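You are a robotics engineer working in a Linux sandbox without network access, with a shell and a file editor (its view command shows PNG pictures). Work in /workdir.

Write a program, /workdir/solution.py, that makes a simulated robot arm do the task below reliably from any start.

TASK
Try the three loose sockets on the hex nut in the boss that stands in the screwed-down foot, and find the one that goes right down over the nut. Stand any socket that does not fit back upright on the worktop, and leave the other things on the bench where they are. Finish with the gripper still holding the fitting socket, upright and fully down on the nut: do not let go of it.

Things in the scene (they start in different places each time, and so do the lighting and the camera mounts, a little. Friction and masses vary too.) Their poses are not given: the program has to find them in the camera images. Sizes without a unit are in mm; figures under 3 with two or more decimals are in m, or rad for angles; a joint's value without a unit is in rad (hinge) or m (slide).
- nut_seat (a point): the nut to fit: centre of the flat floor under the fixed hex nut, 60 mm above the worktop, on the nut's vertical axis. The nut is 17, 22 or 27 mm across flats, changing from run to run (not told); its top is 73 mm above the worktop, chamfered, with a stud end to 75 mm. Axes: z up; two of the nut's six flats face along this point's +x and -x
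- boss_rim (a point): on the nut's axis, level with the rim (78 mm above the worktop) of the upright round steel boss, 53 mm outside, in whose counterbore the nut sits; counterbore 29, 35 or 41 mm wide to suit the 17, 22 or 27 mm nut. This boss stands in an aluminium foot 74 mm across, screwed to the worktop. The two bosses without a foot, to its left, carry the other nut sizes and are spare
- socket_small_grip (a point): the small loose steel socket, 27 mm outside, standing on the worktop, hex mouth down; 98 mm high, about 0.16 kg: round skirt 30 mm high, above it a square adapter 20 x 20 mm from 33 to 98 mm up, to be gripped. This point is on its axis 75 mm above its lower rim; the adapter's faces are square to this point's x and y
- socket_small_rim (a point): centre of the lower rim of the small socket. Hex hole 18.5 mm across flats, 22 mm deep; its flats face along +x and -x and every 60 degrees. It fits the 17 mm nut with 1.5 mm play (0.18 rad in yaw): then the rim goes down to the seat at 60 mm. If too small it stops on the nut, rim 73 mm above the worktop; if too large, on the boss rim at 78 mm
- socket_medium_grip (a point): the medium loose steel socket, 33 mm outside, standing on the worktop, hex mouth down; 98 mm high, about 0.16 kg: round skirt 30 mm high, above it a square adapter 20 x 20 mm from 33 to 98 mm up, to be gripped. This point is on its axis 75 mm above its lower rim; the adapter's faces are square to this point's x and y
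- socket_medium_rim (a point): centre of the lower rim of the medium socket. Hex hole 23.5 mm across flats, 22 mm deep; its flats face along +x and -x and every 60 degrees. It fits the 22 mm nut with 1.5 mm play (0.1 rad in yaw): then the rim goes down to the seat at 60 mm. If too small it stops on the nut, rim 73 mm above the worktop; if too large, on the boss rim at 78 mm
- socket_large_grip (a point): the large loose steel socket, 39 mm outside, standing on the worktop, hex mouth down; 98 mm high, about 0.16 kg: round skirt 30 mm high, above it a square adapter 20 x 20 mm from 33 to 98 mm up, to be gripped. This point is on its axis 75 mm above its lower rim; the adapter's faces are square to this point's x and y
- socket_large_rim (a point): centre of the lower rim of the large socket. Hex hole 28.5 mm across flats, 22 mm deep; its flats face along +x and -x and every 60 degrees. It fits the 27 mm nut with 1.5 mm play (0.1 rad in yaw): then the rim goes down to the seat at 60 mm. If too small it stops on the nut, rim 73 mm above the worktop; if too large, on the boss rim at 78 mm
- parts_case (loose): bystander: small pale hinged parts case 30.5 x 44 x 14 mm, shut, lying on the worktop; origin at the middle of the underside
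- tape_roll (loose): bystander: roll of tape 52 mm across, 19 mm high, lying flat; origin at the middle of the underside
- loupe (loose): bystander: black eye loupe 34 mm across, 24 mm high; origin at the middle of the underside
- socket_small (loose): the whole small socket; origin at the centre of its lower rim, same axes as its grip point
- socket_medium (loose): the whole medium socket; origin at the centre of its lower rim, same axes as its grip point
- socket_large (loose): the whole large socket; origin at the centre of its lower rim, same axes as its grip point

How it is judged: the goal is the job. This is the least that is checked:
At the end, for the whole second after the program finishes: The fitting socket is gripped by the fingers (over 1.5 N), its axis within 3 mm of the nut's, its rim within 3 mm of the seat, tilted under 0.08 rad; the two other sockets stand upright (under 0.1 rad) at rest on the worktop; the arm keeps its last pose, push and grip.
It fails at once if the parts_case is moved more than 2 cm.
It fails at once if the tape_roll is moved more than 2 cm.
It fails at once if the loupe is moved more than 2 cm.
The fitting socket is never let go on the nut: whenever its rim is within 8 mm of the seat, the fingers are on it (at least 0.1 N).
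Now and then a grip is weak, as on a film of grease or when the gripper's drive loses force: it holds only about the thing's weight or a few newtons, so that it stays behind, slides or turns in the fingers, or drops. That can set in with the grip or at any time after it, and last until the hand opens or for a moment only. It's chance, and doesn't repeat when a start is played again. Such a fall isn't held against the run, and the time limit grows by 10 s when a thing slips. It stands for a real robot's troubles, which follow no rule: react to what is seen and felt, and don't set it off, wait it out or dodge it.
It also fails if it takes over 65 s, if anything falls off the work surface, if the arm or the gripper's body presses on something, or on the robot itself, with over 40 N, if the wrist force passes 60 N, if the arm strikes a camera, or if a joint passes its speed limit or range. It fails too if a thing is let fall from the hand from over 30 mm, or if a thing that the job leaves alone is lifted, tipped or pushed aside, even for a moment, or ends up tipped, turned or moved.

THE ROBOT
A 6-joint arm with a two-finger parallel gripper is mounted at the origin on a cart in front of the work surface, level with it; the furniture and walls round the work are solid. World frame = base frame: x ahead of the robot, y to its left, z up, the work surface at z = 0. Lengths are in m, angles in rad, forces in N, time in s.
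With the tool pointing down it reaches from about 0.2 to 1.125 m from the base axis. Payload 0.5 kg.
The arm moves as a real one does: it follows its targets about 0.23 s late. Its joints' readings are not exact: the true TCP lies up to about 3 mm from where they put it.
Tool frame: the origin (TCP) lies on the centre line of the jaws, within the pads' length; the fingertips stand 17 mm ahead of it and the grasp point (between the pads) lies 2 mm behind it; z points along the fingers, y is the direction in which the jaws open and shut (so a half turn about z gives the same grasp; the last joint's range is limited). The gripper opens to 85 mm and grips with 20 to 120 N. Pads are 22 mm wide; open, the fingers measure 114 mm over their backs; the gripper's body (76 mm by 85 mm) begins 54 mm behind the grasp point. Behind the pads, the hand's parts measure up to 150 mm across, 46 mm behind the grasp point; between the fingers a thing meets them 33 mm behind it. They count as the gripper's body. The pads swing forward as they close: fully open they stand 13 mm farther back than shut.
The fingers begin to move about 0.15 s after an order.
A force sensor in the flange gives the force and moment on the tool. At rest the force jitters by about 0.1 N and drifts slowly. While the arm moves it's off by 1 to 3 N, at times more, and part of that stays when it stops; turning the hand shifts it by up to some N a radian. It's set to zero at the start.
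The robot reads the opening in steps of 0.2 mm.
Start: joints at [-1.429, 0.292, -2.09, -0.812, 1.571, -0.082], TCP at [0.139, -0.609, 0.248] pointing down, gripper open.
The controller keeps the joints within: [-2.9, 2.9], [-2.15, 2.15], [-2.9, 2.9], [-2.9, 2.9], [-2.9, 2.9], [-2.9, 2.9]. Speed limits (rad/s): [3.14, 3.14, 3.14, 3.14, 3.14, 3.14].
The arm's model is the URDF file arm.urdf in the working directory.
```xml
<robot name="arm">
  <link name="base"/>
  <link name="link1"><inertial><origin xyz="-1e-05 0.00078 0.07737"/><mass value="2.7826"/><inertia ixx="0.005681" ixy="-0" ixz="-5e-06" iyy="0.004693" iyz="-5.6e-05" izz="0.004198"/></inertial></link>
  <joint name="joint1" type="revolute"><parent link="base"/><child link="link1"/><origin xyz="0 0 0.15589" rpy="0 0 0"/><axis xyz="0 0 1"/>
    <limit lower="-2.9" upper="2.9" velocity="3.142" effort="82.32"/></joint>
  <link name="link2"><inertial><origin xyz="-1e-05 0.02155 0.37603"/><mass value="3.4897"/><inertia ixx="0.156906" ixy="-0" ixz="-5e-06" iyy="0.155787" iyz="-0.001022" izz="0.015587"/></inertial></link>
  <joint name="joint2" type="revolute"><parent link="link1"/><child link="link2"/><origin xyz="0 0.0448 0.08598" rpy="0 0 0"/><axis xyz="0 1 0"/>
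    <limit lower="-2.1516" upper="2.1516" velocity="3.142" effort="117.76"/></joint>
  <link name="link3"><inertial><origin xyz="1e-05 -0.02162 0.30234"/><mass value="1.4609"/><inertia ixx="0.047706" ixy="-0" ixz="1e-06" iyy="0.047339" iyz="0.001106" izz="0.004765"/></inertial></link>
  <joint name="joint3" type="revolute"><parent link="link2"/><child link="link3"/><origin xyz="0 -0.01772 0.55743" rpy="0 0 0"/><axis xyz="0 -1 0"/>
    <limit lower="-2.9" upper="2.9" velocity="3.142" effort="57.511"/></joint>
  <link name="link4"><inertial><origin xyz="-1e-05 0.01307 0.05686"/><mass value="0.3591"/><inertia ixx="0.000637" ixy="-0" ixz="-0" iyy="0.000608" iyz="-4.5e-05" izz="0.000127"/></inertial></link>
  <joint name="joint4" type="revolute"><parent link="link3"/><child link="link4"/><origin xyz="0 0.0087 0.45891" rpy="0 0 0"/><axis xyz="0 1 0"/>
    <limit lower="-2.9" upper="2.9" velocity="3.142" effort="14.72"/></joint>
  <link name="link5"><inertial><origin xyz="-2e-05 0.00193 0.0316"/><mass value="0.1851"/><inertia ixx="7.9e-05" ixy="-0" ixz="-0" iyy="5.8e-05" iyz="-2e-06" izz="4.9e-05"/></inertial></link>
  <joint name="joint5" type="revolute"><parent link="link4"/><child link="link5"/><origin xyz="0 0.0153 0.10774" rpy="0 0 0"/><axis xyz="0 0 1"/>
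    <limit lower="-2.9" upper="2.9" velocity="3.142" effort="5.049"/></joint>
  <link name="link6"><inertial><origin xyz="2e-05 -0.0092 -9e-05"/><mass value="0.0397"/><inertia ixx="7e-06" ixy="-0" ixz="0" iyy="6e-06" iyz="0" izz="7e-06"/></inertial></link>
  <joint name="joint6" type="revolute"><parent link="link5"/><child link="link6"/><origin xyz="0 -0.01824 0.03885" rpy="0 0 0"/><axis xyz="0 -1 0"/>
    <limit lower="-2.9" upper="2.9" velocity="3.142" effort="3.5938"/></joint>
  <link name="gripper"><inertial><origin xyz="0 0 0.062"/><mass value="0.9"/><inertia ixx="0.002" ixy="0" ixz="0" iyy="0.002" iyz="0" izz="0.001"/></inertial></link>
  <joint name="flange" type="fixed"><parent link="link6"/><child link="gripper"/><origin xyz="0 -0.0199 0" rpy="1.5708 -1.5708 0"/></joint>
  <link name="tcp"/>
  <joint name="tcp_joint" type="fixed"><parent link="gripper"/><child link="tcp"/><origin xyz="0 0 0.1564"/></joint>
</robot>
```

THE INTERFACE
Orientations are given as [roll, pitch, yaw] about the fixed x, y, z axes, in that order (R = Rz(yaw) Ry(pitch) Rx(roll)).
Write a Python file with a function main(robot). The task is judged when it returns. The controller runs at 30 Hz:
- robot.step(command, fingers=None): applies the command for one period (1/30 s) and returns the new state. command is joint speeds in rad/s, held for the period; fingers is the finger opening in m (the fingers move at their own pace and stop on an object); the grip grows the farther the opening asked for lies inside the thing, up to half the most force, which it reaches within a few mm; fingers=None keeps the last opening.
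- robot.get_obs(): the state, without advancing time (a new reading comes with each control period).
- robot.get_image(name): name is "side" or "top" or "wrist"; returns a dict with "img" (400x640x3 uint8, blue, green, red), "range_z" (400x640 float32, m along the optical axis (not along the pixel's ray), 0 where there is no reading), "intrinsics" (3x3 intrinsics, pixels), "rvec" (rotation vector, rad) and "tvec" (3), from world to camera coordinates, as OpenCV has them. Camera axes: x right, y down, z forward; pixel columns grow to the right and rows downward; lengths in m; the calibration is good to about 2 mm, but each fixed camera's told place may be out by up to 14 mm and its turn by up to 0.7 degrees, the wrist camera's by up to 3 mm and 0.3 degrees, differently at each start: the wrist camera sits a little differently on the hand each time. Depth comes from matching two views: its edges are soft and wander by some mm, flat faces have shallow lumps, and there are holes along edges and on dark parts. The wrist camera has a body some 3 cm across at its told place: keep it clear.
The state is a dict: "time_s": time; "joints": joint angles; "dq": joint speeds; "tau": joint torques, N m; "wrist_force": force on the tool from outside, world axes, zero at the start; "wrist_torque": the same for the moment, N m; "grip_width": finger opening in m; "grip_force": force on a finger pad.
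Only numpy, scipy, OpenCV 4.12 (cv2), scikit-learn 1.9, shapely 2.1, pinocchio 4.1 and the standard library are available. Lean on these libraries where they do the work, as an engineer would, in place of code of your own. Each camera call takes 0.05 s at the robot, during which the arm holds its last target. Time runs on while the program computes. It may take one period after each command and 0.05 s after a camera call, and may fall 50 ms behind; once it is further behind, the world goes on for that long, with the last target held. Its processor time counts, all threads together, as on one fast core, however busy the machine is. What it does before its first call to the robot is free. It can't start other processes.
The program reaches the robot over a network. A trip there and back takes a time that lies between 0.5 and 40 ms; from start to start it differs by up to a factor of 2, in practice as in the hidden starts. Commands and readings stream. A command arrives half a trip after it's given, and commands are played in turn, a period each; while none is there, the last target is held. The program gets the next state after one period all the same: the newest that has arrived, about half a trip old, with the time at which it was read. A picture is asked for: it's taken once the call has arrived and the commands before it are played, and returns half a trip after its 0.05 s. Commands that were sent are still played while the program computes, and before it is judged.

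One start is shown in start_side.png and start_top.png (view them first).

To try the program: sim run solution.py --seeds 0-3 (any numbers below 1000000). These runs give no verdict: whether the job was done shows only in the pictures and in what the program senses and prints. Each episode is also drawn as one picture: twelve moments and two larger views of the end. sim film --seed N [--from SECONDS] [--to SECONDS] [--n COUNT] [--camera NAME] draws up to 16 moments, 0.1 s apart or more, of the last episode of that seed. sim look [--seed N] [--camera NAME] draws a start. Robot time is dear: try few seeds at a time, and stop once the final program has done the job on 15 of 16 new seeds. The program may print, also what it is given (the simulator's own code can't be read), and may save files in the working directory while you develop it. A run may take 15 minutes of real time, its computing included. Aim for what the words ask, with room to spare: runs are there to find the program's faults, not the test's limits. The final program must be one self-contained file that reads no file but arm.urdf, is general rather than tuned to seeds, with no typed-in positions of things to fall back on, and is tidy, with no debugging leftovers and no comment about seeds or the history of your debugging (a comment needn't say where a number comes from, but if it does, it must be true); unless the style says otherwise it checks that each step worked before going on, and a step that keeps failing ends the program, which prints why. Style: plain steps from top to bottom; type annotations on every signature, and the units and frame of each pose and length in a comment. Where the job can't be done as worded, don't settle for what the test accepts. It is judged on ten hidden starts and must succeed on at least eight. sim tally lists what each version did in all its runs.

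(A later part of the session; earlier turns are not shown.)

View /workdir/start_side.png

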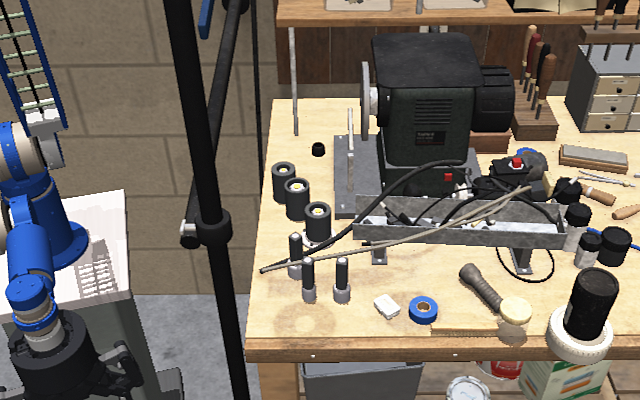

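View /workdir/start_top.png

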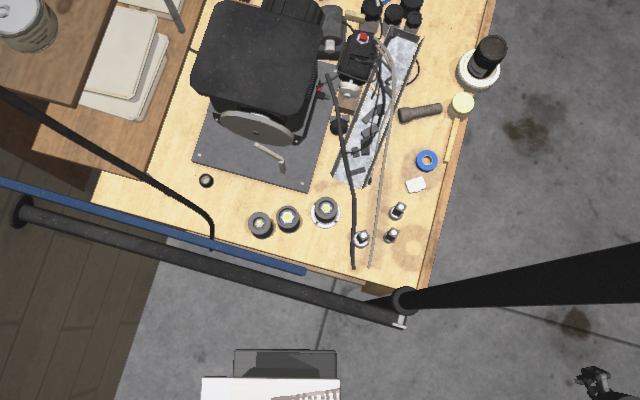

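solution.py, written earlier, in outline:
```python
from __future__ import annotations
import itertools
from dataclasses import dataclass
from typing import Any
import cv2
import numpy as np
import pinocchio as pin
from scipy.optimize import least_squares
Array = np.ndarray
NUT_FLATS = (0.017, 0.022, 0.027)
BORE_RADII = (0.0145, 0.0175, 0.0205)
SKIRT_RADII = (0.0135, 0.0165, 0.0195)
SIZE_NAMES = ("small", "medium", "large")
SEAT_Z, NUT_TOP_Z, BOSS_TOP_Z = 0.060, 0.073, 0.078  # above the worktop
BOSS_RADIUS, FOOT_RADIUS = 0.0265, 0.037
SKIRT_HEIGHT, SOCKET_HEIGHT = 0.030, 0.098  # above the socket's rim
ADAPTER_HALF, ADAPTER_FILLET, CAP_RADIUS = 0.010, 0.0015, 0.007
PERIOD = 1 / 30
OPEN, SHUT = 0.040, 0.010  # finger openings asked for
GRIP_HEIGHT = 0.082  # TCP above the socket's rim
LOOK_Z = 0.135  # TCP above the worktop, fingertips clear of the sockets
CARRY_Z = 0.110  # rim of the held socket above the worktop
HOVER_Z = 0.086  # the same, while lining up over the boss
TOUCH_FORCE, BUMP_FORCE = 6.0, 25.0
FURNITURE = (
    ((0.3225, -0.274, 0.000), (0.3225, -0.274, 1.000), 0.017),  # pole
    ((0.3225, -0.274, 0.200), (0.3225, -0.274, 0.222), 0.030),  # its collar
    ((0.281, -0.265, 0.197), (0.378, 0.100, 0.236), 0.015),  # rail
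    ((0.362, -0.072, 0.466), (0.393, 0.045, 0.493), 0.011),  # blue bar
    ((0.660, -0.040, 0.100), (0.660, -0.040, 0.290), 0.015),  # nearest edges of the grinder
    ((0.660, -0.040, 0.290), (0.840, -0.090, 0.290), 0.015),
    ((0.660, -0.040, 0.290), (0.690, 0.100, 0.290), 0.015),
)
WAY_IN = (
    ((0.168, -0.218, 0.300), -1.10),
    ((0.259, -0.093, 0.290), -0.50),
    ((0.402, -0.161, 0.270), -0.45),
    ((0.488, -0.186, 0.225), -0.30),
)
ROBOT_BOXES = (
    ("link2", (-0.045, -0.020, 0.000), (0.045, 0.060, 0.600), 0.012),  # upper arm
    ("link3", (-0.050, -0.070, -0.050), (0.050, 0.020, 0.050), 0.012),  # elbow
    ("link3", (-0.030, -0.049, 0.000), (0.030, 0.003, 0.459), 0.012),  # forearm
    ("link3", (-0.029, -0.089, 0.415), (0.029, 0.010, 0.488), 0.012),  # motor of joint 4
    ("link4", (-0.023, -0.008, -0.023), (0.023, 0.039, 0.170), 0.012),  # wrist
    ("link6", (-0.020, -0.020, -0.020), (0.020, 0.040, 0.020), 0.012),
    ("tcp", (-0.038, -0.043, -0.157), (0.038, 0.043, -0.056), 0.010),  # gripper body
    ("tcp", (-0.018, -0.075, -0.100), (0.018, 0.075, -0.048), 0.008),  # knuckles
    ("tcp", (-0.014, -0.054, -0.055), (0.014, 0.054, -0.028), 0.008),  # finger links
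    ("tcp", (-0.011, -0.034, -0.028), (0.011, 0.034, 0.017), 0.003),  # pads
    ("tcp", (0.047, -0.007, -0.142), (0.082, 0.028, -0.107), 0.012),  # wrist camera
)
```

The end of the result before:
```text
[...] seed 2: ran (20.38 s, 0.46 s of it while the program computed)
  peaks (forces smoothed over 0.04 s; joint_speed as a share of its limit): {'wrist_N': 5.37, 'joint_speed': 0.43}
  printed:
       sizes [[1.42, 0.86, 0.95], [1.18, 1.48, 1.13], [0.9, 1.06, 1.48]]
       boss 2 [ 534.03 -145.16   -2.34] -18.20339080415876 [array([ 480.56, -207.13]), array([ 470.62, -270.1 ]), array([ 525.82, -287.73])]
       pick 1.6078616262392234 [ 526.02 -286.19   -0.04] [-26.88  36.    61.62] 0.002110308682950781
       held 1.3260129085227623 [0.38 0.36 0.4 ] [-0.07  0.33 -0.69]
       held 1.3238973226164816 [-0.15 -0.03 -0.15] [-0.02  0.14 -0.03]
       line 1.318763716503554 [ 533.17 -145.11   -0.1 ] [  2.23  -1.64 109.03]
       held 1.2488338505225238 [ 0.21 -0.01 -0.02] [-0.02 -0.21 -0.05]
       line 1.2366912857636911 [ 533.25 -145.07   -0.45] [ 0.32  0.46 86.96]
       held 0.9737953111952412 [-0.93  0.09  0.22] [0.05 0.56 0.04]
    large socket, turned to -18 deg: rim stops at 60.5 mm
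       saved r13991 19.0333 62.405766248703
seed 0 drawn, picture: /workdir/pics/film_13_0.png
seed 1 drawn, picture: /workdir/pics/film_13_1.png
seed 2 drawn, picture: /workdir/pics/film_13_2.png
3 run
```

```bash
cd /workdir; python3 -c "
from solution import *
import pickle
np.set_printoptions(precision=2,suppress=True,linewidth=190)
L,S=pickle.load(open('d/r92157.pkl','rb'))
for i,(q,f,o) in enumerate(L):
  if o['time_s']>11.5 and i%2==0: print('%.2f'%o['time_s'],forward(q)[:3,3]*1e3,forward(o['joints'])[:3,3]*1e3,(o['joints']-q)*1e3,o['wrist_force'],o['wrist_torque'],'%.1f %.1f'%(o['grip_width']*1e3,o['grip_force']))
print([s[2]['time_s'] for s in S])
"
```

View /workdir/pics/film_13_1.png

```text
11.53 [ 540.42 -112.39  192.02] [ 542.46 -115.19  198.78] [ -1.61  -9.21   6.19   5.05  -5.16 -10.96] [ 2.6   0.41 -4.45] [-0.26 -0.22  0.03] 19.1 61.4
11.59 [ 540.42 -112.39  192.02] [ 542.98 -114.65  197.72] [-1.02 -6.88  6.18  3.22 -3.21 -6.32] [ 2.1   0.87 -4.11] [-0.27 -0.24  0.03] 19.1 61.4
11.66 [ 540.42 -112.39  192.02] [ 542.77 -114.18  196.42] [-0.77 -4.93  5.2   1.94 -2.02 -3.63] [ 2.23  0.14 -4.07] [-0.27 -0.25  0.04] 19.1 61.3
11.72 [ 540.42 -112.39  192.02] [ 542.19 -113.7   195.11] [-0.59 -3.32  3.86  1.32 -1.31 -2.08] [ 2.19  0.35 -4.26] [-0.26 -0.23  0.03] 19.1 61.3
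11.84 [ 540.41 -112.29  190.85] [ 541.64 -113.21  193.74] [-0.48 -3.47  3.37  2.99 -0.77 -0.95] [ 2.08  0.03 -3.77] [-0.3  -0.23  0.03] 19.1 61.3
11.91 [ 540.39 -111.84  185.35] [ 541.51 -113.05  193.28] [ -0.87 -11.88   7.05  14.47  -1.26  -1.28] [ 2.38  0.7  -3.95] [-0.27 -0.23  0.04] 19.1 61.3
11.97 [ 540.36 -111.15  176.82] [ 541.62 -112.95  192.41] [ -1.52 -24.65  12.46  30.59  -2.08  -1.95] [ 2.48 -0.11 -3.43] [-0.27 -0.22  0.04] 19.1 61.3
12.04 [ 540.33 -110.54  169.37] [ 541.84 -112.73  189.89] [ -1.85 -33.05  15.63  40.24  -2.56  -2.41] [ 3.17  0.57 -3.31] [-0.27 -0.23  0.03] 19.1 61.3
12.11 [ 540.31 -110.28  166.19] [ 541.81 -112.33  185.13] [ -1.68 -30.72  14.16  36.73  -2.34  -2.1 ] [ 2.69  1.07 -4.8 ] [-0.26 -0.24  0.05] 19.1 61.3
12.18 [ 540.31 -110.26  166.02] [ 541.43 -111.72  179.16] [ -1.16 -21.35   9.88  25.61  -1.7   -1.49] [ 1.99  1.35 -4.29] [-0.28 -0.24  0.03] 19.1 61.3
12.24 [ 540.31 -110.26  166.02] [ 540.91 -111.16  173.86] [ -0.74 -12.78   6.07  16.21  -1.12  -0.92] [ 2.17  1.35 -3.85] [-0.28 -0.25  0.04] 19.1 61.3
12.31 [ 540.31 -110.26  166.02] [ 540.67 -110.78  170.38] [-0.41 -7.03  3.65  9.65 -0.71 -0.57] [ 2.67  0.97 -4.23] [-0.31 -0.25  0.03] 19.1 61.3
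12.38 [ 540.31 -110.26  166.02] [ 540.75 -110.65  168.53] [-0.23 -3.78  2.5   5.44 -0.42 -0.33] [ 2.14  0.48 -4.6 ] [-0.28 -0.24  0.01] 19.1 61.3
12.44 [ 540.31 -110.26  166.02] [ 540.98 -110.64  167.73] [-0.12 -2.22  2.05  2.81 -0.24 -0.22] [ 2.37  0.52 -3.55] [-0.29 -0.23  0.03] 19.1 61.3
12.51 [ 540.31 -110.26  166.02] [ 541.17 -110.67  167.45] [-0.08 -1.61  1.87  1.3  -0.1  -0.12] [ 2.12  1.07 -3.22] [-0.29 -0.23  0.04] 19.1 61.3
12.57 [ 540.31 -110.26  166.02] [ 541.26 -110.66  167.31] [-0.02 -1.34  1.73  0.47 -0.08 -0.1 ] [ 2.16  1.16 -3.18] [-0.29 -0.24  0.03] 19.1 61.3
12.64 [ 540.31 -110.26  166.02] [ 541.27 -110.65  167.23] [-0.   -1.22  1.58  0.01 -0.06 -0.04] [ 1.98  1.14 -3.35] [-0.27 -0.24  0.03] 19.1 61.3
12.76 [ 540.5  -110.41  166.26] [ 541.25 -110.64  167.18] [ 0.06 -0.96  1.05 -0.4   0.14  0.15] [ 1.95  1.43 -3.26] [-0.29 -0.24  0.03] 19.1 61.3
12.82 [ 541.13 -110.9   167.07] [ 541.25 -110.62  167.14] [ 0.29 -0.14 -0.22 -0.67  0.77  0.7 ] [ 1.88  1.48 -3.34] [-0.28 -0.23  0.04] 19.1 61.3
12.89 [ 541.57 -111.25  167.64] [ 541.25 -110.64  167.15] [ 0.4   0.38 -1.11 -0.81  1.21  1.14] [ 2.17  1.1  -3.54] [-0.28 -0.24  0.03] 19.1 61.3
12.96 [ 541.6  -111.28  167.67] [ 541.24 -110.65  167.15] [ 0.4   0.4  -1.19 -0.82  1.23  1.16] [ 2.11  1.14 -3.35] [-0.28 -0.25  0.03] 19.1 61.3
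13.03 [ 541.6  -111.28  167.67] [ 541.26 -110.65  167.18] [ 0.42  0.38 -1.15 -0.85  1.23  1.13] [ 1.89  1.33 -3.28] [-0.29 -0.23  0.03] 19.1 61.3
13.09 [ 541.6  -111.28  167.67] [ 541.24 -110.64  167.14] [ 0.43  0.44 -1.17 -0.81  1.22  1.12] [ 2.25  1.36 -3.58] [-0.28 -0.24  0.03] 19.1 61.3
13.16 [ 541.6  -111.28  167.67] [ 541.24 -110.62  167.16] [ 0.44  0.39 -1.19 -0.81  1.25  1.14] [ 1.86  1.05 -3.43] [-0.28 -0.24  0.04] 19.1 61.3
13.22 [ 541.6  -111.28  167.67] [ 541.26 -110.64  167.15] [ 0.44  0.43 -1.15 -0.83  1.22  1.14] [ 1.98  1.14 -3.57] [-0.3  -0.23  0.03] 19.1 61.3
13.29 [ 541.6  -111.28  167.67] [ 541.26 -110.65  167.15] [ 0.41  0.44 -1.14 -0.84  1.26  1.13] [ 1.92  1.25 -3.32] [-0.29 -0.23  0.02] 19.1 61.3
13.36 [ 541.6  -111.28  167.67] [ 541.26 -110.65  167.15] [ 0.41  0.43 -1.14 -0.82  1.23  1.11] [ 2.13  1.09 -3.34] [-0.28 -0.22  0.03] 19.1 61.3
13.43 [ 541.6  -111.28  167.67] [ 541.26 -110.65  167.16] [ 0.43  0.42 -1.15 -0.82  1.21  1.14] [ 2.23  1.21 -3.62] [-0.29 -0.23  0.04] 19.1 61.3
13.54 [ 541.78 -111.42  167.92] [ 541.2  -110.72  167.13] [ 0.46  0.62 -1.67 -1.21  0.98  1.29] [ 2.19  1.1  -3.49] [-0.29 -0.23  0.04] 19.1 61.3
13.61 [ 542.39 -111.89  168.76] [ 541.22 -110.77  167.13] [ 0.61  1.37 -3.23 -2.47  1.55  3.24] [ 2.48  1.08 -3.63] [-0.29 -0.25  0.02] 19.1 61.3
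13.68 [ 542.81 -112.23  169.35] [ 541.2  -110.84  167.13] [ 0.66  1.86 -4.35 -3.33  1.78  4.17] [ 1.96  1.12 -3.7 ] [-0.26 -0.22  0.04] 19.1 61.3
13.74 [ 542.84 -112.25  169.39] [ 541.79 -111.16  167.52] [ 0.68  1.87 -3.32 -3.43  1.38  3.24] [ 2.62  1.07 -3.77] [-0.26 -0.23  0.04] 19.1 61.3
13.81 [ 542.84 -112.25  169.39] [ 542.67 -111.58  168.07] [ 0.71  1.87 -1.68 -3.46  0.94  2.19] [ 2.95  0.8  -4.64] [-0.28 -0.25  0.03] 19.1 61.3
13.88 [ 542.84 -112.25  169.39] [ 543.33 -111.9   168.47] [ 0.71  1.92 -0.45 -3.47  0.63  1.37] [ 2.68  1.17 -4.37] [-0.27 -0.24  0.03] 19.1 61.3
13.94 [ 542.84 -112.25  169.39] [ 543.7  -112.09  168.72] [ 0.7   1.89  0.26 -3.43  0.39  0.81] [ 2.19  1.29 -4.92] [-0.28 -0.24  0.02] 19.1 61.3
14.01 [ 542.84 -112.25  169.39] [ 543.84 -112.17  168.85] [ 0.7   1.85  0.66 -3.1   0.27  0.47] [ 2.42  1.18 -4.54] [-0.28 -0.23  0.04] 19.1 61.3
14.07 [ 542.84 -112.25  169.39] [ 543.72 -112.15  168.83] [ 0.7   1.87  0.86 -2.09  0.15  0.3 ] [ 2.23  1.59 -4.31] [-0.28 -0.22  0.04] 19.1 61.3
14.14 [ 542.84 -112.25  169.39] [ 543.68 -112.14  168.83] [ 0.71  1.85  0.93 -1.72  0.07  0.18] [ 1.94  1.29 -4.38] [-0.28 -0.23  0.03] 19.1 61.3
14.21 [ 542.84 -112.25  169.39] [ 543.67 -112.12  168.82] [ 0.74  1.88  1.02 -1.39  0.1   0.11] [ 2.2   1.39 -4.3 ] [-0.26 -0.24  0.04] 19.1 61.3
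14.33 [ 542.74 -112.2   168.93] [ 543.65 -112.13  168.84] [ 0.75  1.25  1.73  0.19 -0.09 -0.1 ] [ 2.26  0.99 -4.46] [-0.26 -0.23  0.02] 19.1 61.3
14.40 [ 542.29 -111.99  167.02] [ 543.64 -112.13  168.83] [ 0.78 -1.4   4.17  5.27 -0.39 -0.67] [ 2.17  1.42 -4.41] [-0.27 -0.23  0.04] 19.1 61.3
14.47 [ 541.75 -111.72  164.66] [ 543.63 -112.15  168.84] [ 0.81 -4.72  7.12 11.44 -0.85 -1.37] [ 2.03  1.42 -4.58] [-0.27 -0.24  0.03] 19.1 61.3
14.53 [ 541.48 -111.59  163.48] [ 543.63 -112.15  168.82] [ 0.85 -6.37  8.62 14.59 -1.08 -1.67] [ 2.08  1.21 -4.43] [-0.26 -0.23  0.03] 19.1 61.3
14.60 [ 541.46 -111.58  163.41] [ 544.2  -112.35  169.02] [ 0.89 -6.47  8.71 12.12 -1.12 -1.71] [ 2.6   1.7  -4.79] [-0.27 -0.22  0.03] 19.1 61.4
14.67 [ 541.46 -111.58  163.41] [ 545.19 -112.76  169.39] [ 0.86 -6.48  8.74  7.5  -1.11 -1.72] [ 2.38  1.16 -4.15] [-0.27 -0.22  0.03] 19.1 61.4
14.73 [ 541.46 -111.58  163.41] [ 545.67 -112.94  169.53] [ 0.87 -6.48  8.53  4.68 -1.11 -1.7 ] [ 2.55  1.12 -3.71] [-0.28 -0.26  0.03] 19.1 61.4
14.80 [ 541.46 -111.58  163.41] [ 545.2  -112.75  169.12] [ 0.89 -6.47  6.98  2.87 -1.11 -1.75] [ 2.51  1.04 -4.13] [-0.27 -0.22  0.05] 19.1 61.4
14.87 [ 541.46 -111.58  163.41] [ 544.39 -112.42  168.55] [ 0.9  -6.48  5.11  1.83 -1.1  -1.7 ] [ 2.11  1.23 -4.21] [-0.25 -0.21  0.03] 19.1 61.4
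14.93 [ 541.46 -111.58  163.41] [ 543.8  -112.2   168.13] [ 0.88 -6.49  3.75  1.04 -1.09 -1.08] [ 1.76  1.48 -4.03] [-0.27 -0.23  0.04] 19.1 61.4
15.00 [ 541.46 -111.58  163.41] [ 543.45 -112.07  167.89] [ 0.87 -6.5   2.92  0.48 -1.1  -0.82] [ 2.52  0.64 -4.01] [-0.28 -0.22  0.04] 19.1 61.4
15.07 [ 541.46 -111.58  163.14] [ 543.23 -111.98  167.4 ] [ 0.88 -6.32  2.61  0.68 -1.08 -0.6 ] [ 2.3   0.81 -3.82] [-0.28 -0.22  0.03] 19.1 61.4
15.13 [ 541.46 -111.58  162.87] [ 542.93 -111.84  166.53] [ 0.92 -5.45  2.34  1.15 -1.08 -0.48] [ 2.24  0.32 -3.59] [-0.29 -0.22  0.04] 19.1 61.4
15.20 [ 541.46 -111.58  162.61] [ 542.71 -111.8   165.69] [ 0.84 -4.54  2.17  1.39 -1.07 -0.37] [ 2.48  0.49 -4.58] [-0.28 -0.23  0.04] 19.1 61.4
15.27 [ 541.47 -111.59  162.34] [ 542.61 -111.63  164.94] [ 0.89 -3.72  2.05  1.53 -0.58 -0.26] [ 2.18  1.48 -4.45] [-0.26 -0.23  0.04] 19.1 61.4
15.33 [ 541.47 -111.59  162.08] [ 542.53 -111.6   164.34] [ 0.88 -3.13  2.01  1.61 -0.54 -0.2 ] [ 2.43  0.7  -4.76] [-0.27 -0.24  0.03] 19.1 61.4
15.40 [ 541.47 -111.59  161.81] [ 542.44 -111.6   163.82] [ 0.83 -2.73  1.93  1.65 -0.58 -0.19] [ 2.82  0.95 -4.19] [-0.26 -0.23  0.04] 19.1 61.4
15.47 [ 541.47 -111.59  161.54] [ 542.45 -111.53  163.41] [ 0.86 -2.46  1.93  1.61 -0.3  -0.13] [ 2.59  0.49 -4.16] [-0.28 -0.24  0.04] 19.1 61.4
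15.53 [ 541.47 -111.59  161.28] [ 542.46 -111.44  163.08] [ 0.92 -2.32  1.92  1.66 -0.05 -0.12] [ 2.49  0.87 -4.39] [-0.28 -0.23  0.05] 19.1 61.4
15.60 [ 541.47 -111.59  161.01] [ 542.44 -111.48  162.76] [ 0.86 -2.23  1.92  1.67 -0.1  -0.12] [ 2.31  0.49 -4.43] [-0.28 -0.24  0.04] 19.1 61.4
15.67 [ 541.47 -111.59  160.74] [ 542.45 -111.47  162.51] [ 0.88 -2.26  1.93  1.68 -0.09 -0.14] [ 2.13  0.67 -4.52] [-0.28 -0.23  0.04] 19.1 61.4
15.73 [ 541.47 -111.59  160.48] [ 542.42 -111.44  162.22] [ 0.9  -2.26  1.86  1.66 -0.06 -0.14] [ 2.3   1.1  -4.55] [-0.27 -0.23  0.04] 19.1 61.4
15.80 [ 541.47 -111.59  160.21] [ 542.42 -111.46  161.97] [ 0.88 -2.28  1.86  1.64 -0.1  -0.1 ] [ 2.31  0.89 -4.7 ] [-0.27 -0.23  0.03] 19.1 61.4
15.87 [ 541.47 -111.59  159.94] [ 542.39 -111.58  161.71] [ 0.66 -2.31  1.85  1.66 -0.09 -0.12] [ 1.78  0.47 -4.36] [-0.28 -0.23  0.03] 19.1 61.4
15.93 [ 541.47 -111.59  159.68] [ 542.38 -111.83  161.45] [ 0.21 -2.29  1.9   1.63 -0.07 -0.11] [ 1.78  1.1  -4.18] [-0.28 -0.22  0.03] 19.1 61.4
16.00 [ 541.47 -111.59  159.41] [ 542.31 -111.98  161.16] [-0.09 -2.29  1.83  1.63 -0.08 -0.11] [ 1.82  0.54 -4.23] [-0.28 -0.22  0.03] 19.1 61.4
16.07 [ 541.47 -111.59  159.14] [ 542.33 -112.09  160.94] [-0.27 -2.33  1.9   1.61 -0.07 -0.11] [ 1.51  0.73 -4.22] [-0.27 -0.22  0.02] 19.1 61.4
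16.13 [ 541.47 -111.59  158.88] [ 542.31 -112.11  160.68] [-0.31 -2.35  1.88  1.64 -0.05 -0.11] [ 1.6   0.66 -4.15] [-0.29 -0.23  0.03] 19.1 61.4
16.20 [ 541.47 -111.59  158.61] [ 542.31 -112.1   160.41] [-0.28 -2.35  1.87  1.62 -0.1  -0.17] [ 1.51  0.72 -4.04] [-0.29 -0.23  0.01] 19.1 61.4
16.27 [ 541.47 -111.59  158.35] [ 542.31 -112.1   160.14] [-0.29 -2.36  1.87  1.64 -0.05 -0.1 ] [ 1.7   1.11 -3.95] [-0.28 -0.24  0.02] 19.1 61.4
16.33 [ 541.47 -111.59  158.08] [ 542.28 -112.09  159.86] [-0.3  -2.36  1.83  1.67 -0.07 -0.08] [ 2.12  0.9  -3.86] [-0.27 -0.23  0.04] 19.1 61.4
16.40 [ 541.47 -111.59  157.81] [ 542.3  -112.09  159.61] [-0.29 -2.38  1.84  1.66 -0.06  0.24] [ 2.13  0.53 -4.04] [-0.27 -0.23  0.04] 19.1 61.4
16.47 [ 541.47 -111.59  157.55] [ 542.3  -112.08  159.36] [-0.28 -2.41  1.85  1.68 -0.05  0.27] [ 2.1   0.74 -4.05] [-0.29 -0.23  0.04] 19.1 61.4
16.53 [ 541.47 -111.59  157.28] [ 542.31 -112.11  159.08] [-0.32 -2.37  1.85  1.63 -0.07  0.26] [ 2.    1.11 -4.11] [-0.28 -0.23  0.02] 19.1 61.4
16.60 [ 541.47 -111.59  157.01] [ 542.31 -112.12  158.8 ] [-0.32 -2.35  1.88  1.65 -0.11  0.26] [ 2.05  0.93 -4.02] [-0.29 -0.24  0.04] 19.1 61.4
16.67 [ 541.47 -111.59  156.75] [ 542.3  -112.1   158.54] [-0.31 -2.37  1.83  1.64 -0.06  0.27] [ 1.9   0.87 -3.83] [-0.28 -0.24  0.04] 19.1 61.4
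16.73 [ 541.47 -111.59  156.48] [ 542.32 -112.1   158.27] [-0.28 -2.35  1.86  1.62 -0.06  0.27] [ 1.99  0.9  -3.55] [-0.29 -0.23  0.02] 19.1 61.4
16.80 [ 541.47 -111.59  156.21] [ 542.29 -112.08  157.99] [-0.28 -2.35  1.82  1.67 -0.05  0.27] [ 1.87  0.75 -3.85] [-0.28 -0.23  0.03] 19.1 61.4
16.87 [ 541.47 -111.59  155.95] [ 542.31 -112.09  157.73] [-0.28 -2.36  1.83  1.63 -0.06  0.27] [ 2.29  0.93 -3.97] [-0.28 -0.24  0.02] 19.1 61.4
16.93 [ 541.47 -111.59  155.68] [ 542.31 -112.1   157.48] [-0.29 -2.38  1.84  1.63 -0.06  0.29] [ 2.21  0.97 -3.94] [-0.28 -0.23  0.03] 19.1 61.4
17.00 [ 541.47 -111.59  155.41] [ 542.31 -112.09  157.18] [-0.27 -2.33  1.85  1.66 -0.08  0.28] [ 1.96  0.94 -3.65] [-0.29 -0.24  0.02] 19.1 61.4
17.07 [ 541.47 -111.59  155.15] [ 542.31 -112.11  156.94] [-0.32 -2.38  1.83  1.63 -0.04  0.25] [ 1.81  0.78 -4.07] [-0.28 -0.22  0.03] 19.1 61.4
17.13 [ 541.47 -111.59  154.88] [ 542.3  -112.12  156.66] [-0.34 -2.36  1.82  1.61 -0.04  0.25] [ 1.78  1.05 -3.7 ] [-0.28 -0.23  0.03] 19.1 61.4
17.20 [ 541.47 -111.59  154.62] [ 542.32 -112.1   156.39] [-0.29 -2.33  1.85  1.63 -0.05  0.24] [ 2.18  1.21 -4.02] [-0.28 -0.23  0.03] 19.1 61.4
17.27 [ 541.47 -111.59  154.35] [ 542.34 -112.03  156.14] [-0.29 -2.36  1.84  1.65  0.33  0.26] [ 2.17  1.03 -3.96] [-0.27 -0.23  0.03] 19.1 61.4
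17.33 [ 541.47 -111.59  154.08] [ 542.35 -112.04  155.89] [-0.3  -2.37  1.85  1.63  0.31  0.26] [ 1.89  0.98 -4.36] [-0.27 -0.23  0.04] 19.1 61.4
17.40 [ 541.47 -111.59  153.82] [ 542.34 -112.03  155.61] [-0.29 -2.36  1.83  1.63  0.36  0.25] [ 2.33  0.81 -4.03] [-0.27 -0.22  0.03] 19.1 61.4
17.47 [ 541.48 -111.59  153.55] [ 542.36 -112.06  155.35] [-0.33 -2.34  1.85  1.59  0.34  0.3 ] [ 2.45  1.09 -3.92] [-0.27 -0.22  0.03] 19.1 61.4
17.53 [ 541.48 -111.59  153.28] [ 542.35 -112.04  155.08] [-0.29 -2.37  1.84  1.63  0.3   0.27] [ 2.62  1.01 -4.09] [-0.28 -0.24  0.03] 19.1 61.4
17.60 [ 541.48 -111.59  153.02] [ 542.35 -112.05  154.81] [-0.32 -2.36  1.83  1.62  0.32  0.28] [ 2.5   1.03 -3.79] [-0.27 -0.23  0.03] 19.1 61.4
17.67 [ 541.48 -111.59  152.75] [ 542.36 -112.05  154.55] [-0.31 -2.36  1.85  1.64  0.33  0.28] [ 2.17  1.13 -4.1 ] [-0.27 -0.23  0.03] 19.1 61.4
17.73 [ 541.48 -111.59  152.48] [ 542.34 -112.06  154.28] [-0.33 -2.36  1.84  1.65  0.3   0.26] [ 2.42  1.39 -4.08] [-0.26 -0.23  0.04] 19.1 61.4
17.80 [ 541.48 -111.59  152.22] [ 542.36 -112.05  154.02] [-0.31 -2.35  1.86  1.66  0.32  0.24] [ 2.    1.51 -3.98] [-0.27 -0.23  0.03] 19.1 61.4
17.87 [ 541.48 -111.59  151.95] [ 542.34 -112.04  153.75] [-0.3  -2.39  1.82  1.65  0.34  0.28] [ 2.77  1.54 -3.73] [-0.28 -0.23  0.03] 19.1 61.4
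17.93 [ 541.48 -111.59  151.69] [ 542.35 -112.03  153.48] [-0.3  -2.37  1.82  1.63  0.35  0.24] [ 2.32  1.86 -3.88] [-0.28 -0.23  0.04] 19.1 61.4
18.00 [ 541.48 -111.59  151.42] [ 542.37 -112.06  153.23] [-0.32 -2.38  1.87  1.64  0.34  0.25] [ 2.23  1.43 -3.71] [-0.26 -0.23  0.04] 19.1 61.4
18.07 [ 541.48 -111.59  151.15] [ 542.36 -112.04  152.95] [-0.3  -2.37  1.83  1.63  0.33  0.26] [ 2.26  1.53 -3.75] [-0.27 -0.24  0.04] 19.1 61.4
18.13 [ 541.48 -111.59  150.89] [ 542.35 -112.06  152.7 ] [-0.33 -2.41  1.82  1.64  0.31  0.27] [ 2.23  1.25 -3.83] [-0.28 -0.24  0.03] 19.1 61.4
18.20 [ 541.48 -111.59  150.62] [ 542.35 -112.03  152.42] [-0.28 -2.39  1.81  1.65  0.3   0.24] [ 2.58  0.86 -3.62] [-0.28 -0.24  0.03] 19.1 61.4
18.27 [ 541.48 -111.59  150.35] [ 542.34 -112.04  152.16] [-0.3  -2.4   1.8   1.65  0.33  0.25] [ 2.57  0.69 -3.86] [-0.29 -0.23  0.04] 19.1 61.4
18.33 [ 541.48 -111.59  150.09] [ 542.35 -112.04  151.89] [-0.31 -2.4   1.82  1.67  0.34  0.28] [ 2.57  0.58 -3.94] [-0.28 -0.23  0.03] 19.1 61.4
18.40 [ 541.48 -111.59  149.82] [ 542.36 -112.04  151.63] [-0.3  -2.4   1.83  1.64  0.35  0.27] [ 2.65  0.65 -3.85] [-0.28 -0.23  0.03] 19.1 61.4
18.47 [ 541.48 -111.59  149.55] [ 542.37 -112.05  151.34] [-0.3  -2.36  1.84  1.63  0.34  0.27] [ 2.1   0.54 -3.44] [-0.29 -0.23  0.03] 19.1 61.4
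18.53 [ 541.48 -111.59  149.29] [ 542.37 -112.04  151.09] [-0.29 -2.39  1.82  1.62  0.33  0.26] [ 2.1   0.82 -3.43] [-0.29 -0.23  0.03] 19.1 61.4
18.60 [ 541.48 -111.59  149.02] [ 542.35 -112.05  150.82] [-0.32 -2.39  1.8   1.63  0.33  0.27] [ 1.96  0.87 -3.96] [-0.27 -0.23  0.04] 19.1 61.4
18.67 [ 541.48 -111.59  148.75] [ 542.33 -112.03  150.53] [-0.31 -2.38  1.76  1.62  0.36  0.24] [ 2.54  0.52 -4.05] [-0.28 -0.24  0.05] 19.1 61.4
18.73 [ 541.48 -111.59  148.49] [ 542.35 -112.03  150.27] [-0.29 -2.37  1.81  1.65  0.32  0.28] [ 2.51  0.2  -4.  ] [-0.29 -0.24  0.03] 19.1 61.4
18.80 [ 541.48 -111.59  148.22] [ 542.37 -112.05  150.02] [-0.31 -2.39  1.82  1.63  0.36  0.25] [ 2.65  0.57 -4.25] [-0.28 -0.24  0.03] 19.1 61.4
18.87 [ 541.48 -111.59  147.96] [ 542.37 -112.02  149.75] [-0.26 -2.39  1.81  1.63  0.34  0.28] [ 2.68  0.42 -3.75] [-0.28 -0.23  0.03] 19.1 61.4
18.93 [ 541.48 -111.59  147.69] [ 542.38 -112.04  149.49] [-0.29 -2.39  1.83  1.64  0.36  0.28] [ 2.47  0.28 -3.62] [-0.28 -0.24  0.03] 19.1 61.4
19.00 [ 541.48 -111.59  147.42] [ 542.36 -112.05  149.22] [-0.3  -2.39  1.81  1.63  0.3   0.28] [ 2.58  0.4  -4.06] [-0.29 -0.23  0.04] 19.1 61.4
19.07 [ 541.48 -111.59  147.16] [ 542.37 -112.04  148.96] [-0.28 -2.41  1.83  1.65  0.3   0.26] [ 2.49  0.14 -4.04] [-0.28 -0.23  0.05] 19.1 61.4
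19.13 [ 541.48 -111.59  146.89] [ 542.38 -112.05  148.69] [-0.29 -2.4   1.82  1.62  0.32  0.25] [ 2.59  0.19 -3.99] [-0.3  -0.22  0.02] 19.1 61.4
19.20 [ 541.48 -111.59  146.62] [ 542.39 -112.05  148.44] [-0.3  -2.41  1.84  1.62  0.34  0.25] [ 2.38  0.32 -3.78] [-0.29 -0.24  0.04] 19.1 61.4
19.27 [ 541.48 -111.59  146.36] [ 542.35 -112.08  148.14] [-0.35 -2.38  1.8   1.65  0.31  0.27] [ 2.52  0.12 -4.02] [-0.29 -0.22  0.04] 19.1 61.4
19.33 [ 541.48 -111.59  146.09] [ 542.36 -112.04  147.88] [-0.29 -2.39  1.81  1.64  0.32  0.28] [ 2.56  0.36 -3.86] [-0.27 -0.23  0.04] 19.1 61.4
19.40 [ 541.48 -111.59  145.82] [ 542.37 -112.04  147.61] [-0.3  -2.38  1.8   1.63  0.34 -0.14] [ 3.14  0.31 -4.25] [-0.29 -0.24  0.05] 19.1 61.4
19.47 [ 541.48 -111.59  145.56] [ 542.37 -112.04  147.36] [-0.28 -2.41  1.8   1.64  0.31 -0.12] [ 2.62  0.14 -4.05] [-0.27 -0.23  0.04] 19.1 61.4
19.53 [ 541.48 -111.59  145.29] [ 542.36 -112.05  147.08] [-0.31 -2.41  1.77  1.61  0.34 -0.13] [ 2.89  0.14 -4.2 ] [-0.28 -0.23  0.04] 19.1 61.4
19.60 [ 541.49 -111.59  145.02] [ 542.39 -112.05  146.83] [-0.29 -2.41  1.83  1.63  0.33 -0.1 ] [ 2.55  0.39 -3.83] [-0.29 -0.22  0.03] 19.1 61.4
19.67 [ 541.49 -111.59  144.76] [ 542.36 -112.04  146.55] [-0.29 -2.41  1.79  1.63  0.32 -0.16] [ 2.16  0.55 -4.08] [-0.28 -0.24  0.02] 19.1 61.4
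19.73 [ 541.49 -111.59  144.49] [ 542.37 -112.06  146.28] [-0.33 -2.39  1.81  1.65  0.32 -0.15] [ 2.1   0.41 -4.08] [-0.28 -0.23  0.05] 19.1 61.4
19.80 [ 541.49 -111.59  144.23] [ 542.36 -112.04  145.99] [-0.3  -2.36  1.79  1.64  0.33 -0.14] [ 2.51  0.13 -4.03] [-0.27 -0.23  0.03] 19.1 61.4
19.87 [ 541.49 -111.59  143.96] [ 542.36 -112.06  145.74] [-0.31 -2.4   1.77  1.58  0.29 -0.1 ] [ 2.49  0.5  -4.32] [-0.25 -0.23  0.03] 19.1 61.4
19.93 [ 541.49 -111.59  143.69] [ 542.35 -112.11  145.46] [-0.27 -2.39  1.82  1.64 -0.1  -0.11] [ 2.22  0.42 -4.06] [-0.28 -0.23  0.04] 19.1 61.4
20.00 [ 541.49 -111.59  143.43] [ 542.35 -112.14  145.22] [-0.31 -2.43  1.81  1.62 -0.11 -0.11] [ 2.34  0.73 -4.28] [-0.28 -0.22  0.04] 19.1 61.4
20.07 [ 541.49 -111.59  143.16] [ 542.33 -112.12  144.93] [-0.3  -2.4   1.79  1.63 -0.12 -0.13] [ 1.71  0.37 -4.02] [-0.29 -0.23  0.02] 19.1 61.4
20.13 [ 541.49 -111.59  142.89] [ 542.35 -112.14  144.68] [-0.32 -2.43  1.81  1.64 -0.09 -0.12] [ 2.08  0.63 -4.12] [-0.28 -0.22  0.04] 19.1 61.4
20.20 [ 541.49 -111.59  142.63] [ 542.34 -112.14  144.39] [-0.32 -2.38  1.8   1.63 -0.11 -0.13] [ 2.18  1.   -3.75] [-0.28 -0.22  0.03] 19.1 61.4
20.27 [ 541.49 -111.59  142.36] [ 542.33 -112.12  144.12] [-0.28 -2.39  1.8   1.67 -0.13 -0.13] [ 2.39  0.9  -4.51] [-0.27 -0.23  0.04] 19.1 61.4
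20.33 [ 541.49 -111.59  142.09] [ 542.34 -112.12  143.88] [-0.29 -2.44  1.78  1.62 -0.12 -0.12] [ 2.23  0.78 -4.64] [-0.27 -0.22  0.04] 19.1 61.4
20.40 [ 541.49 -111.59  141.83] [ 542.33 -112.13  143.59] [-0.31 -2.4   1.78  1.67 -0.12 -0.09] [ 2.11  0.65 -4.57] [-0.27 -0.23  0.03] 19.1 61.4
20.47 [ 541.49 -111.59  141.56] [ 542.34 -112.1   143.34] [-0.27 -2.42  1.79  1.67 -0.09 -0.15] [ 2.5   0.6  -4.62] [-0.28 -0.23  0.04] 19.1 61.4
20.53 [ 541.49 -111.59  141.29] [ 542.32 -112.13  143.05] [-0.32 -2.41  1.76  1.67 -0.12 -0.09] [ 2.53  0.68 -4.17] [-0.28 -0.24  0.04] 19.1 61.4
20.60 [ 541.49 -111.59  141.03] [ 542.41 -112.17  142.88] [-0.34 -2.5   1.88  1.59 -0.09 -0.11] [ 1.98  0.64 -2.45] [-0.18 -0.09  0.04] 19.1 61.6
20.67 [ 541.49 -111.59  140.76] [ 542.55 -112.2   142.88] [-0.32 -2.87  2.07  1.64  0.   -0.12] [ 1.89  0.54 -1.03] [-0.06  0.09  0.06] 19.1 61.8
20.73 [ 541.49 -111.59  140.5 ] [ 542.64 -112.24  142.84] [-0.33 -3.21  2.23  1.82 -0.03 -0.1 ] [0.96 0.48 1.45] [0.09 0.34 0.1 ] 19.1 62.0
20.80 [ 541.49 -111.59  143.42] [ 542.76 -112.26  142.83] [-0.3   2.19  0.54 -5.64  0.03 -0.08] [0.21 0.47 3.18] [0.21 0.61 0.14] 19.1 62.2
20.87 [ 541.49 -111.59  143.42] [ 542.79 -112.26  142.79] [-0.29  2.27  0.51 -5.86  0.03 -0.03] [-0.16  0.61  4.16] [0.32 0.73 0.15] 19.1 62.3
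20.93 [ 541.49 -111.59  143.42] [ 542.8  -112.27  142.82] [-0.29  2.21  0.54 -5.82  0.04 -0.03] [-0.13  0.71  4.01] [0.3  0.73 0.15] 19.1 62.3
21.00 [ 541.49 -111.59  143.42] [ 542.79 -112.26  142.82] [-0.27  2.2   0.51 -5.86  0.   -0.01] [-0.26  0.73  4.14] [0.31 0.74 0.16] 19.1 62.3
21.07 [ 541.49 -111.59  143.42] [ 542.77 -112.28  142.8 ] [-0.32  2.22  0.48 -5.87  0.02 -0.02] [-0.24  1.03  4.17] [0.31 0.74 0.15] 19.1 62.3
[3.9333, 5.1917, 6.45, 9.4417, 11.725, 12.6417, 13.425, 14.2083, 21.1]
```

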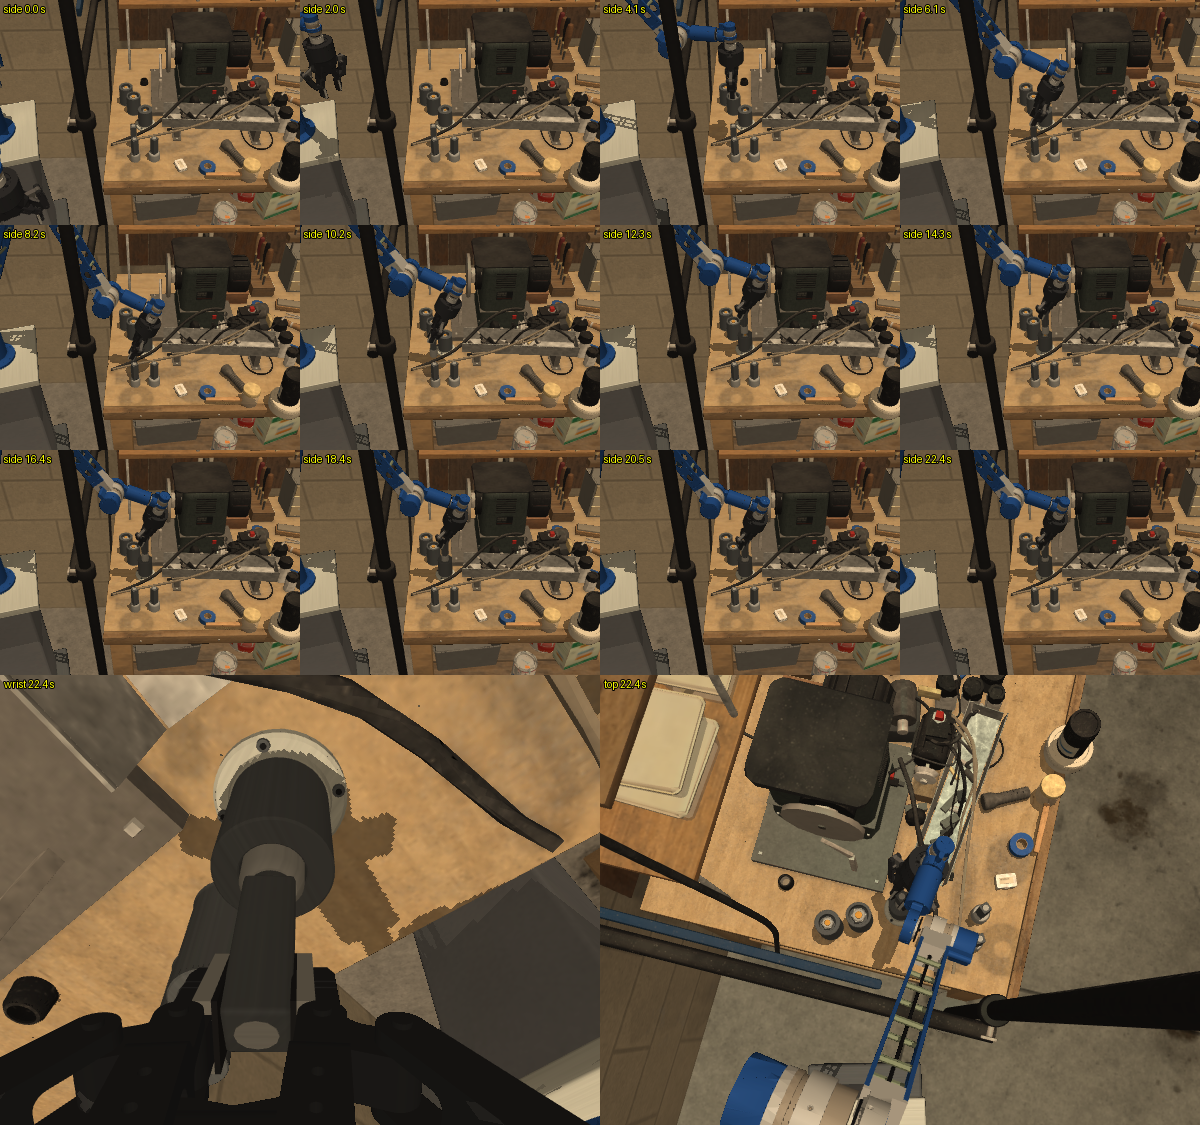

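```bash
cd /workdir; python3 -c "
from solution import *
import pickle,glob
np.set_printoptions(precision=2,suppress=True,linewidth=190)
for f in sorted(glob.glob('d/s[0-9]*.pkl'))[:2]+['d/scan2.pkl']:
  for D in pickle.load(open(f,'rb'))[0][1:]:
    o=D['obs'];print((o['joints']-D['cmd'])*1e3,o['tau'],pin.computeGeneralizedGravity(MODEL,DATA,o['joints']))
for f in glob.glob('d/r*.pkl'):
  L,S=pickle.load(open(f,'rb'));print(f)
  for s in S:
    i=[k for k,l in enumerate(L) if l[2]['time_s']==s[2]['time_s']][0];q,_,o=L[i]
    print('%.1f'%o['time_s'],(o['joints']-q)*1e3,o['dq']*1e3,o['tau'])
  q,_,o=L[-50];print('desc',(o['joints']-q)*1e3,(q-L[-51][0])*30e3)
"
```

```text
[-0.04 -1.14  1.08 -0.56 -0.03  0.08] [ 4.52 -4.75 11.69 -2.84 -0.03 -0.23] [  0.   -14.68   8.31  -1.81  -0.     0.  ]
[ 0.01 -0.91  1.13 -0.7   0.08  0.09] [ 4.53 -8.03 11.88 -0.36 -0.58 -0.21] [ -0.   -18.13   8.45  -1.33  -0.27  -0.  ]
[ 0.12 -0.88  1.25 -0.55 -0.01  0.08] [-4.47 -9.02  3.96 -2.38 -0.58 -0.21] [  0.   -19.14   7.17  -1.36  -0.29  -0.  ]
[-0.   -0.74  1.17 -0.55 -0.09  0.01] [  4.52 -28.55  12.24  -0.22   0.47   0.24] [ -0.   -18.42   8.84  -1.19   0.15  -0.  ]
[ 0.02 -0.88  1.24 -0.54 -0.05  0.05] [ 4.51 -9.35  4.6  -2.22  0.44  0.21] [ -0.   -19.53   7.89  -1.19   0.15  -0.  ]
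[-0.1  -1.19  1.12 -0.5  -0.01  0.01] [ 4.51 -4.75 11.65 -2.84 -0.02 -0.2 ] [  0.   -14.68   8.31  -1.81  -0.     0.  ]
[-0.01 -0.88  1.15 -0.67  0.03  0.02] [ 4.49 -8.05 11.79 -0.38 -0.58 -0.21] [  0.   -18.13   8.45  -1.33  -0.27  -0.  ]
[ 0.09 -0.94  1.33 -0.51  0.    0.01] [-4.52 -8.97  3.97 -2.37 -0.58 -0.18] [ -0.   -19.14   7.18  -1.36  -0.29  -0.  ]
[-0.01 -0.8   1.22 -0.54 -0.12 -0.02] [  4.54 -28.58  12.26  -0.26   0.45   0.2 ] [ -0.   -18.42   8.85  -1.19   0.15  -0.  ]
[ 0.05 -0.93  1.26 -0.51 -0.02  0.  ] [ 4.47 -9.37  4.65 -2.24  0.45  0.21] [ -0.   -19.53   7.89  -1.19   0.15  -0.  ]
[-0.69 -0.76  1.25 -0.56 -0.01 -0.13] [ 4.51 -5.85  8.26 -0.76  0.01  0.26] [ 0.    3.47 11.83 -1.81 -0.    0.  ]
[-0.25 -0.62  0.92 -0.6   0.01  0.27] [ 4.54 -3.95 16.26 -0.78 -0.01  0.04] [-0.    5.49 12.66 -1.81 -0.    0.  ]
[-0.03 -1.2   1.1  -0.47  0.02  0.2 ] [ 4.36 10.78 16.37 -2.83 -0.04 -0.21] [ 0.    1.47 12.76 -1.81 -0.    0.  ]
[ 0.21 -1.76  1.49  0.07 -0.17 -0.02] [ 3.36 13.86  6.31 -3.02  0.05 -0.19] [-0.    4.53  9.77 -2.01  0.    0.  ]
d/r98256.pkl
3.9 [-0.28 -4.29 -0.92  0.62 -0.01  1.03] [ 2.62 20.16 12.42 -5.38  0.59 -7.42] [ 4.52 -3.89 11.61 -2.81  0.   -0.22]
5.2 [ 3.12 -2.62 -0.95 -4.92  1.43  0.75] [-17.68   7.27  15.45  32.62 -11.63  -6.66] [-4.51 -9.61 11.7  -0.33 -0.37 -0.18]
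6.5 [ 0.37 -1.15  3.99  1.72  1.18  2.22] [ -1.44  -0.18 -17.36 -16.15 -10.4  -19.22] [-4.48 -9.28  4.2  -2.38 -0.56 -0.19]
9.5 [-0.05  0.05  0.18 -1.   -0.3  -0.2 ] [ 0.1  -8.    5.1   3.73 -1.53  1.48] [  3.85 -31.26  10.01  -0.4    0.12   0.19]
11.9 [-0.59 -2.2   0.84 -0.59 -0.63 -0.93] [ 2.21 14.6   2.34 -0.93  5.33  9.37] [  4.54 -10.31  12.86  -0.29   0.26   0.19]
12.7 [ 0.64 -1.16  2.1   0.33 -0.04  0.77] [ 0.07  0.67 -5.62 -5.22 -0.53 -2.9 ] [  2.59 -10.58   5.62  -2.29   0.28  -0.22]
13.5 [ 1.37 -0.17  1.23 -0.55  0.58  0.17] [ 0.26 -0.04 -0.4   0.26 -2.42 -0.79] [ -1.87 -13.1    5.57  -2.25  -0.28  -0.22]
14.3 [ 0.09  0.91  0.79 -0.54  0.1  -1.14] [-1.95 -0.19  0.73  0.09 -0.53 -0.02] [ -4.47 -20.85   6.34  -2.25  -0.34   0.19]
20.9 [ 0.17  1.29  0.86 -5.21 -0.01  0.  ] [-0.1  -0.13 -0.47 -0.13 -0.16 -0.23] [  1.55 -13.3    5.07  -0.83  -0.33  -0.2 ]
desc [ 0.13 -2.19  1.78  1.43  0.02  0.05] [ 0.    6.32 -2.49 -8.81 -0.    0.  ]
d/r13991.pkl
3.9 [-0.33 -4.34 -0.9   0.63  0.02  0.99] [ 1.84 20.06 14.1  -7.67  0.62 -7.15] [ 4.52 -3.89 11.63 -2.83  0.01 -0.21]
5.2 [ 3.11 -2.69 -1.01 -5.    1.51  0.64] [-18.89   6.36  15.75  32.17 -12.53  -5.74] [-4.49 -9.82 11.73 -0.34 -0.42 -0.2 ]
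6.5 [ 0.89 -2.32 -0.24 -2.31 -1.16 -1.99] [-2.77  5.2  10.35 16.1   9.42 15.41] [ -4.48 -12.92  11.62  -0.02   0.27   0.2 ]
9.5 [ 0.11  0.1  -1.54 -0.98  1.13  0.18] [-0.07 -8.68 -0.28  2.8   0.46 -0.5 ] [  4.45 -35.36  10.12  -0.03  -0.37  -0.19]
11.8 [-1.06 -0.54  1.64 -0.29 -0.22 -0.2 ] [ 2.53 -0.82 -1.95 -0.31  1.42  1.1 ] [  4.49 -31.58   6.13  -1.98   0.26   0.19]
12.7 [-0.01 -1.73  1.6   0.02 -0.    0.52] [-0.36  8.02 -1.35 -5.84 -1.59 -0.02] [  4.51 -11.48   5.72  -1.98   0.25   0.03]
19.0 [-0.26 -1.27  2.04 -1.68  0.08  0.03] [-0.5  -0.45 -1.05 -1.   -0.63  0.17] [-0.16 -9.38  3.93 -1.68 -0.25 -0.23]
desc [-0.34 -2.13  1.82  1.38  0.02 -0.02] [ 0.    5.98 -2.51 -8.49  0.    0.  ]
d/r92157.pkl
3.9 [-0.31 -4.33 -0.87  0.64 -0.03  0.98] [  1.06  19.73  13.32 -10.72  -0.63  -7.5 ] [ 4.52 -3.88 11.62 -2.82 -0.01 -0.25]
5.2 [ 3.09 -2.64 -0.97 -4.9   1.42  0.66] [-18.01   6.62  15.5   32.47 -11.42  -5.4 ] [-4.47 -9.67 11.72 -0.32 -0.39 -0.2 ]
6.5 [ 0.05  1.44  3.46  0.9  -0.71 -1.11] [  0.33 -16.58 -13.33 -11.01   4.45   8.91] [ -4.55 -28.36   4.1   -2.3    0.2    0.24]
9.4 [ 0.04  0.12  0.18 -0.93  0.68  0.54] [ 0.75 -8.56  5.92  2.77 -0.6  -2.31] [  3.75 -30.48  10.01  -0.41  -0.44  -0.22]
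11.7 [-0.59 -3.32  3.86  1.32 -1.31 -2.08] [  2.05  20.5  -18.12  -8.4    9.05  16.39] [ 4.52 -8.76  6.03 -2.65  0.6   0.2 ]
12.6 [-0.   -1.22  1.58  0.01 -0.06 -0.04] [ 0.59  0.24 -0.94 -3.92  0.31  0.76] [ 4.51 -9.12  5.31 -2.61  0.57  0.19]
13.4 [ 0.43  0.42 -1.15 -0.82  1.21  1.14] [-0.03  0.12  0.06  0.02  0.97 -0.24] [  3.19 -14.31  10.33  -2.29  -0.07  -0.22]
14.2 [ 0.74  1.88  1.02 -1.39  0.1   0.11] [-0.38  0.18  1.65  3.68 -0.33 -0.64] [  0.79 -27.13  12.1   -0.62  -0.07  -0.21]
21.1 [-0.29  2.21  0.53 -5.87 -0.03 -0.04] [ 0.06 -0.22  0.37 -1.47  0.26  0.21] [  2.06 -13.56   5.04  -0.93   0.    -0.12]
desc [-0.28 -2.41  1.8   1.64  0.31 -0.12] [-0.    7.17 -2.46 -9.63 -0.   -0.  ]
```

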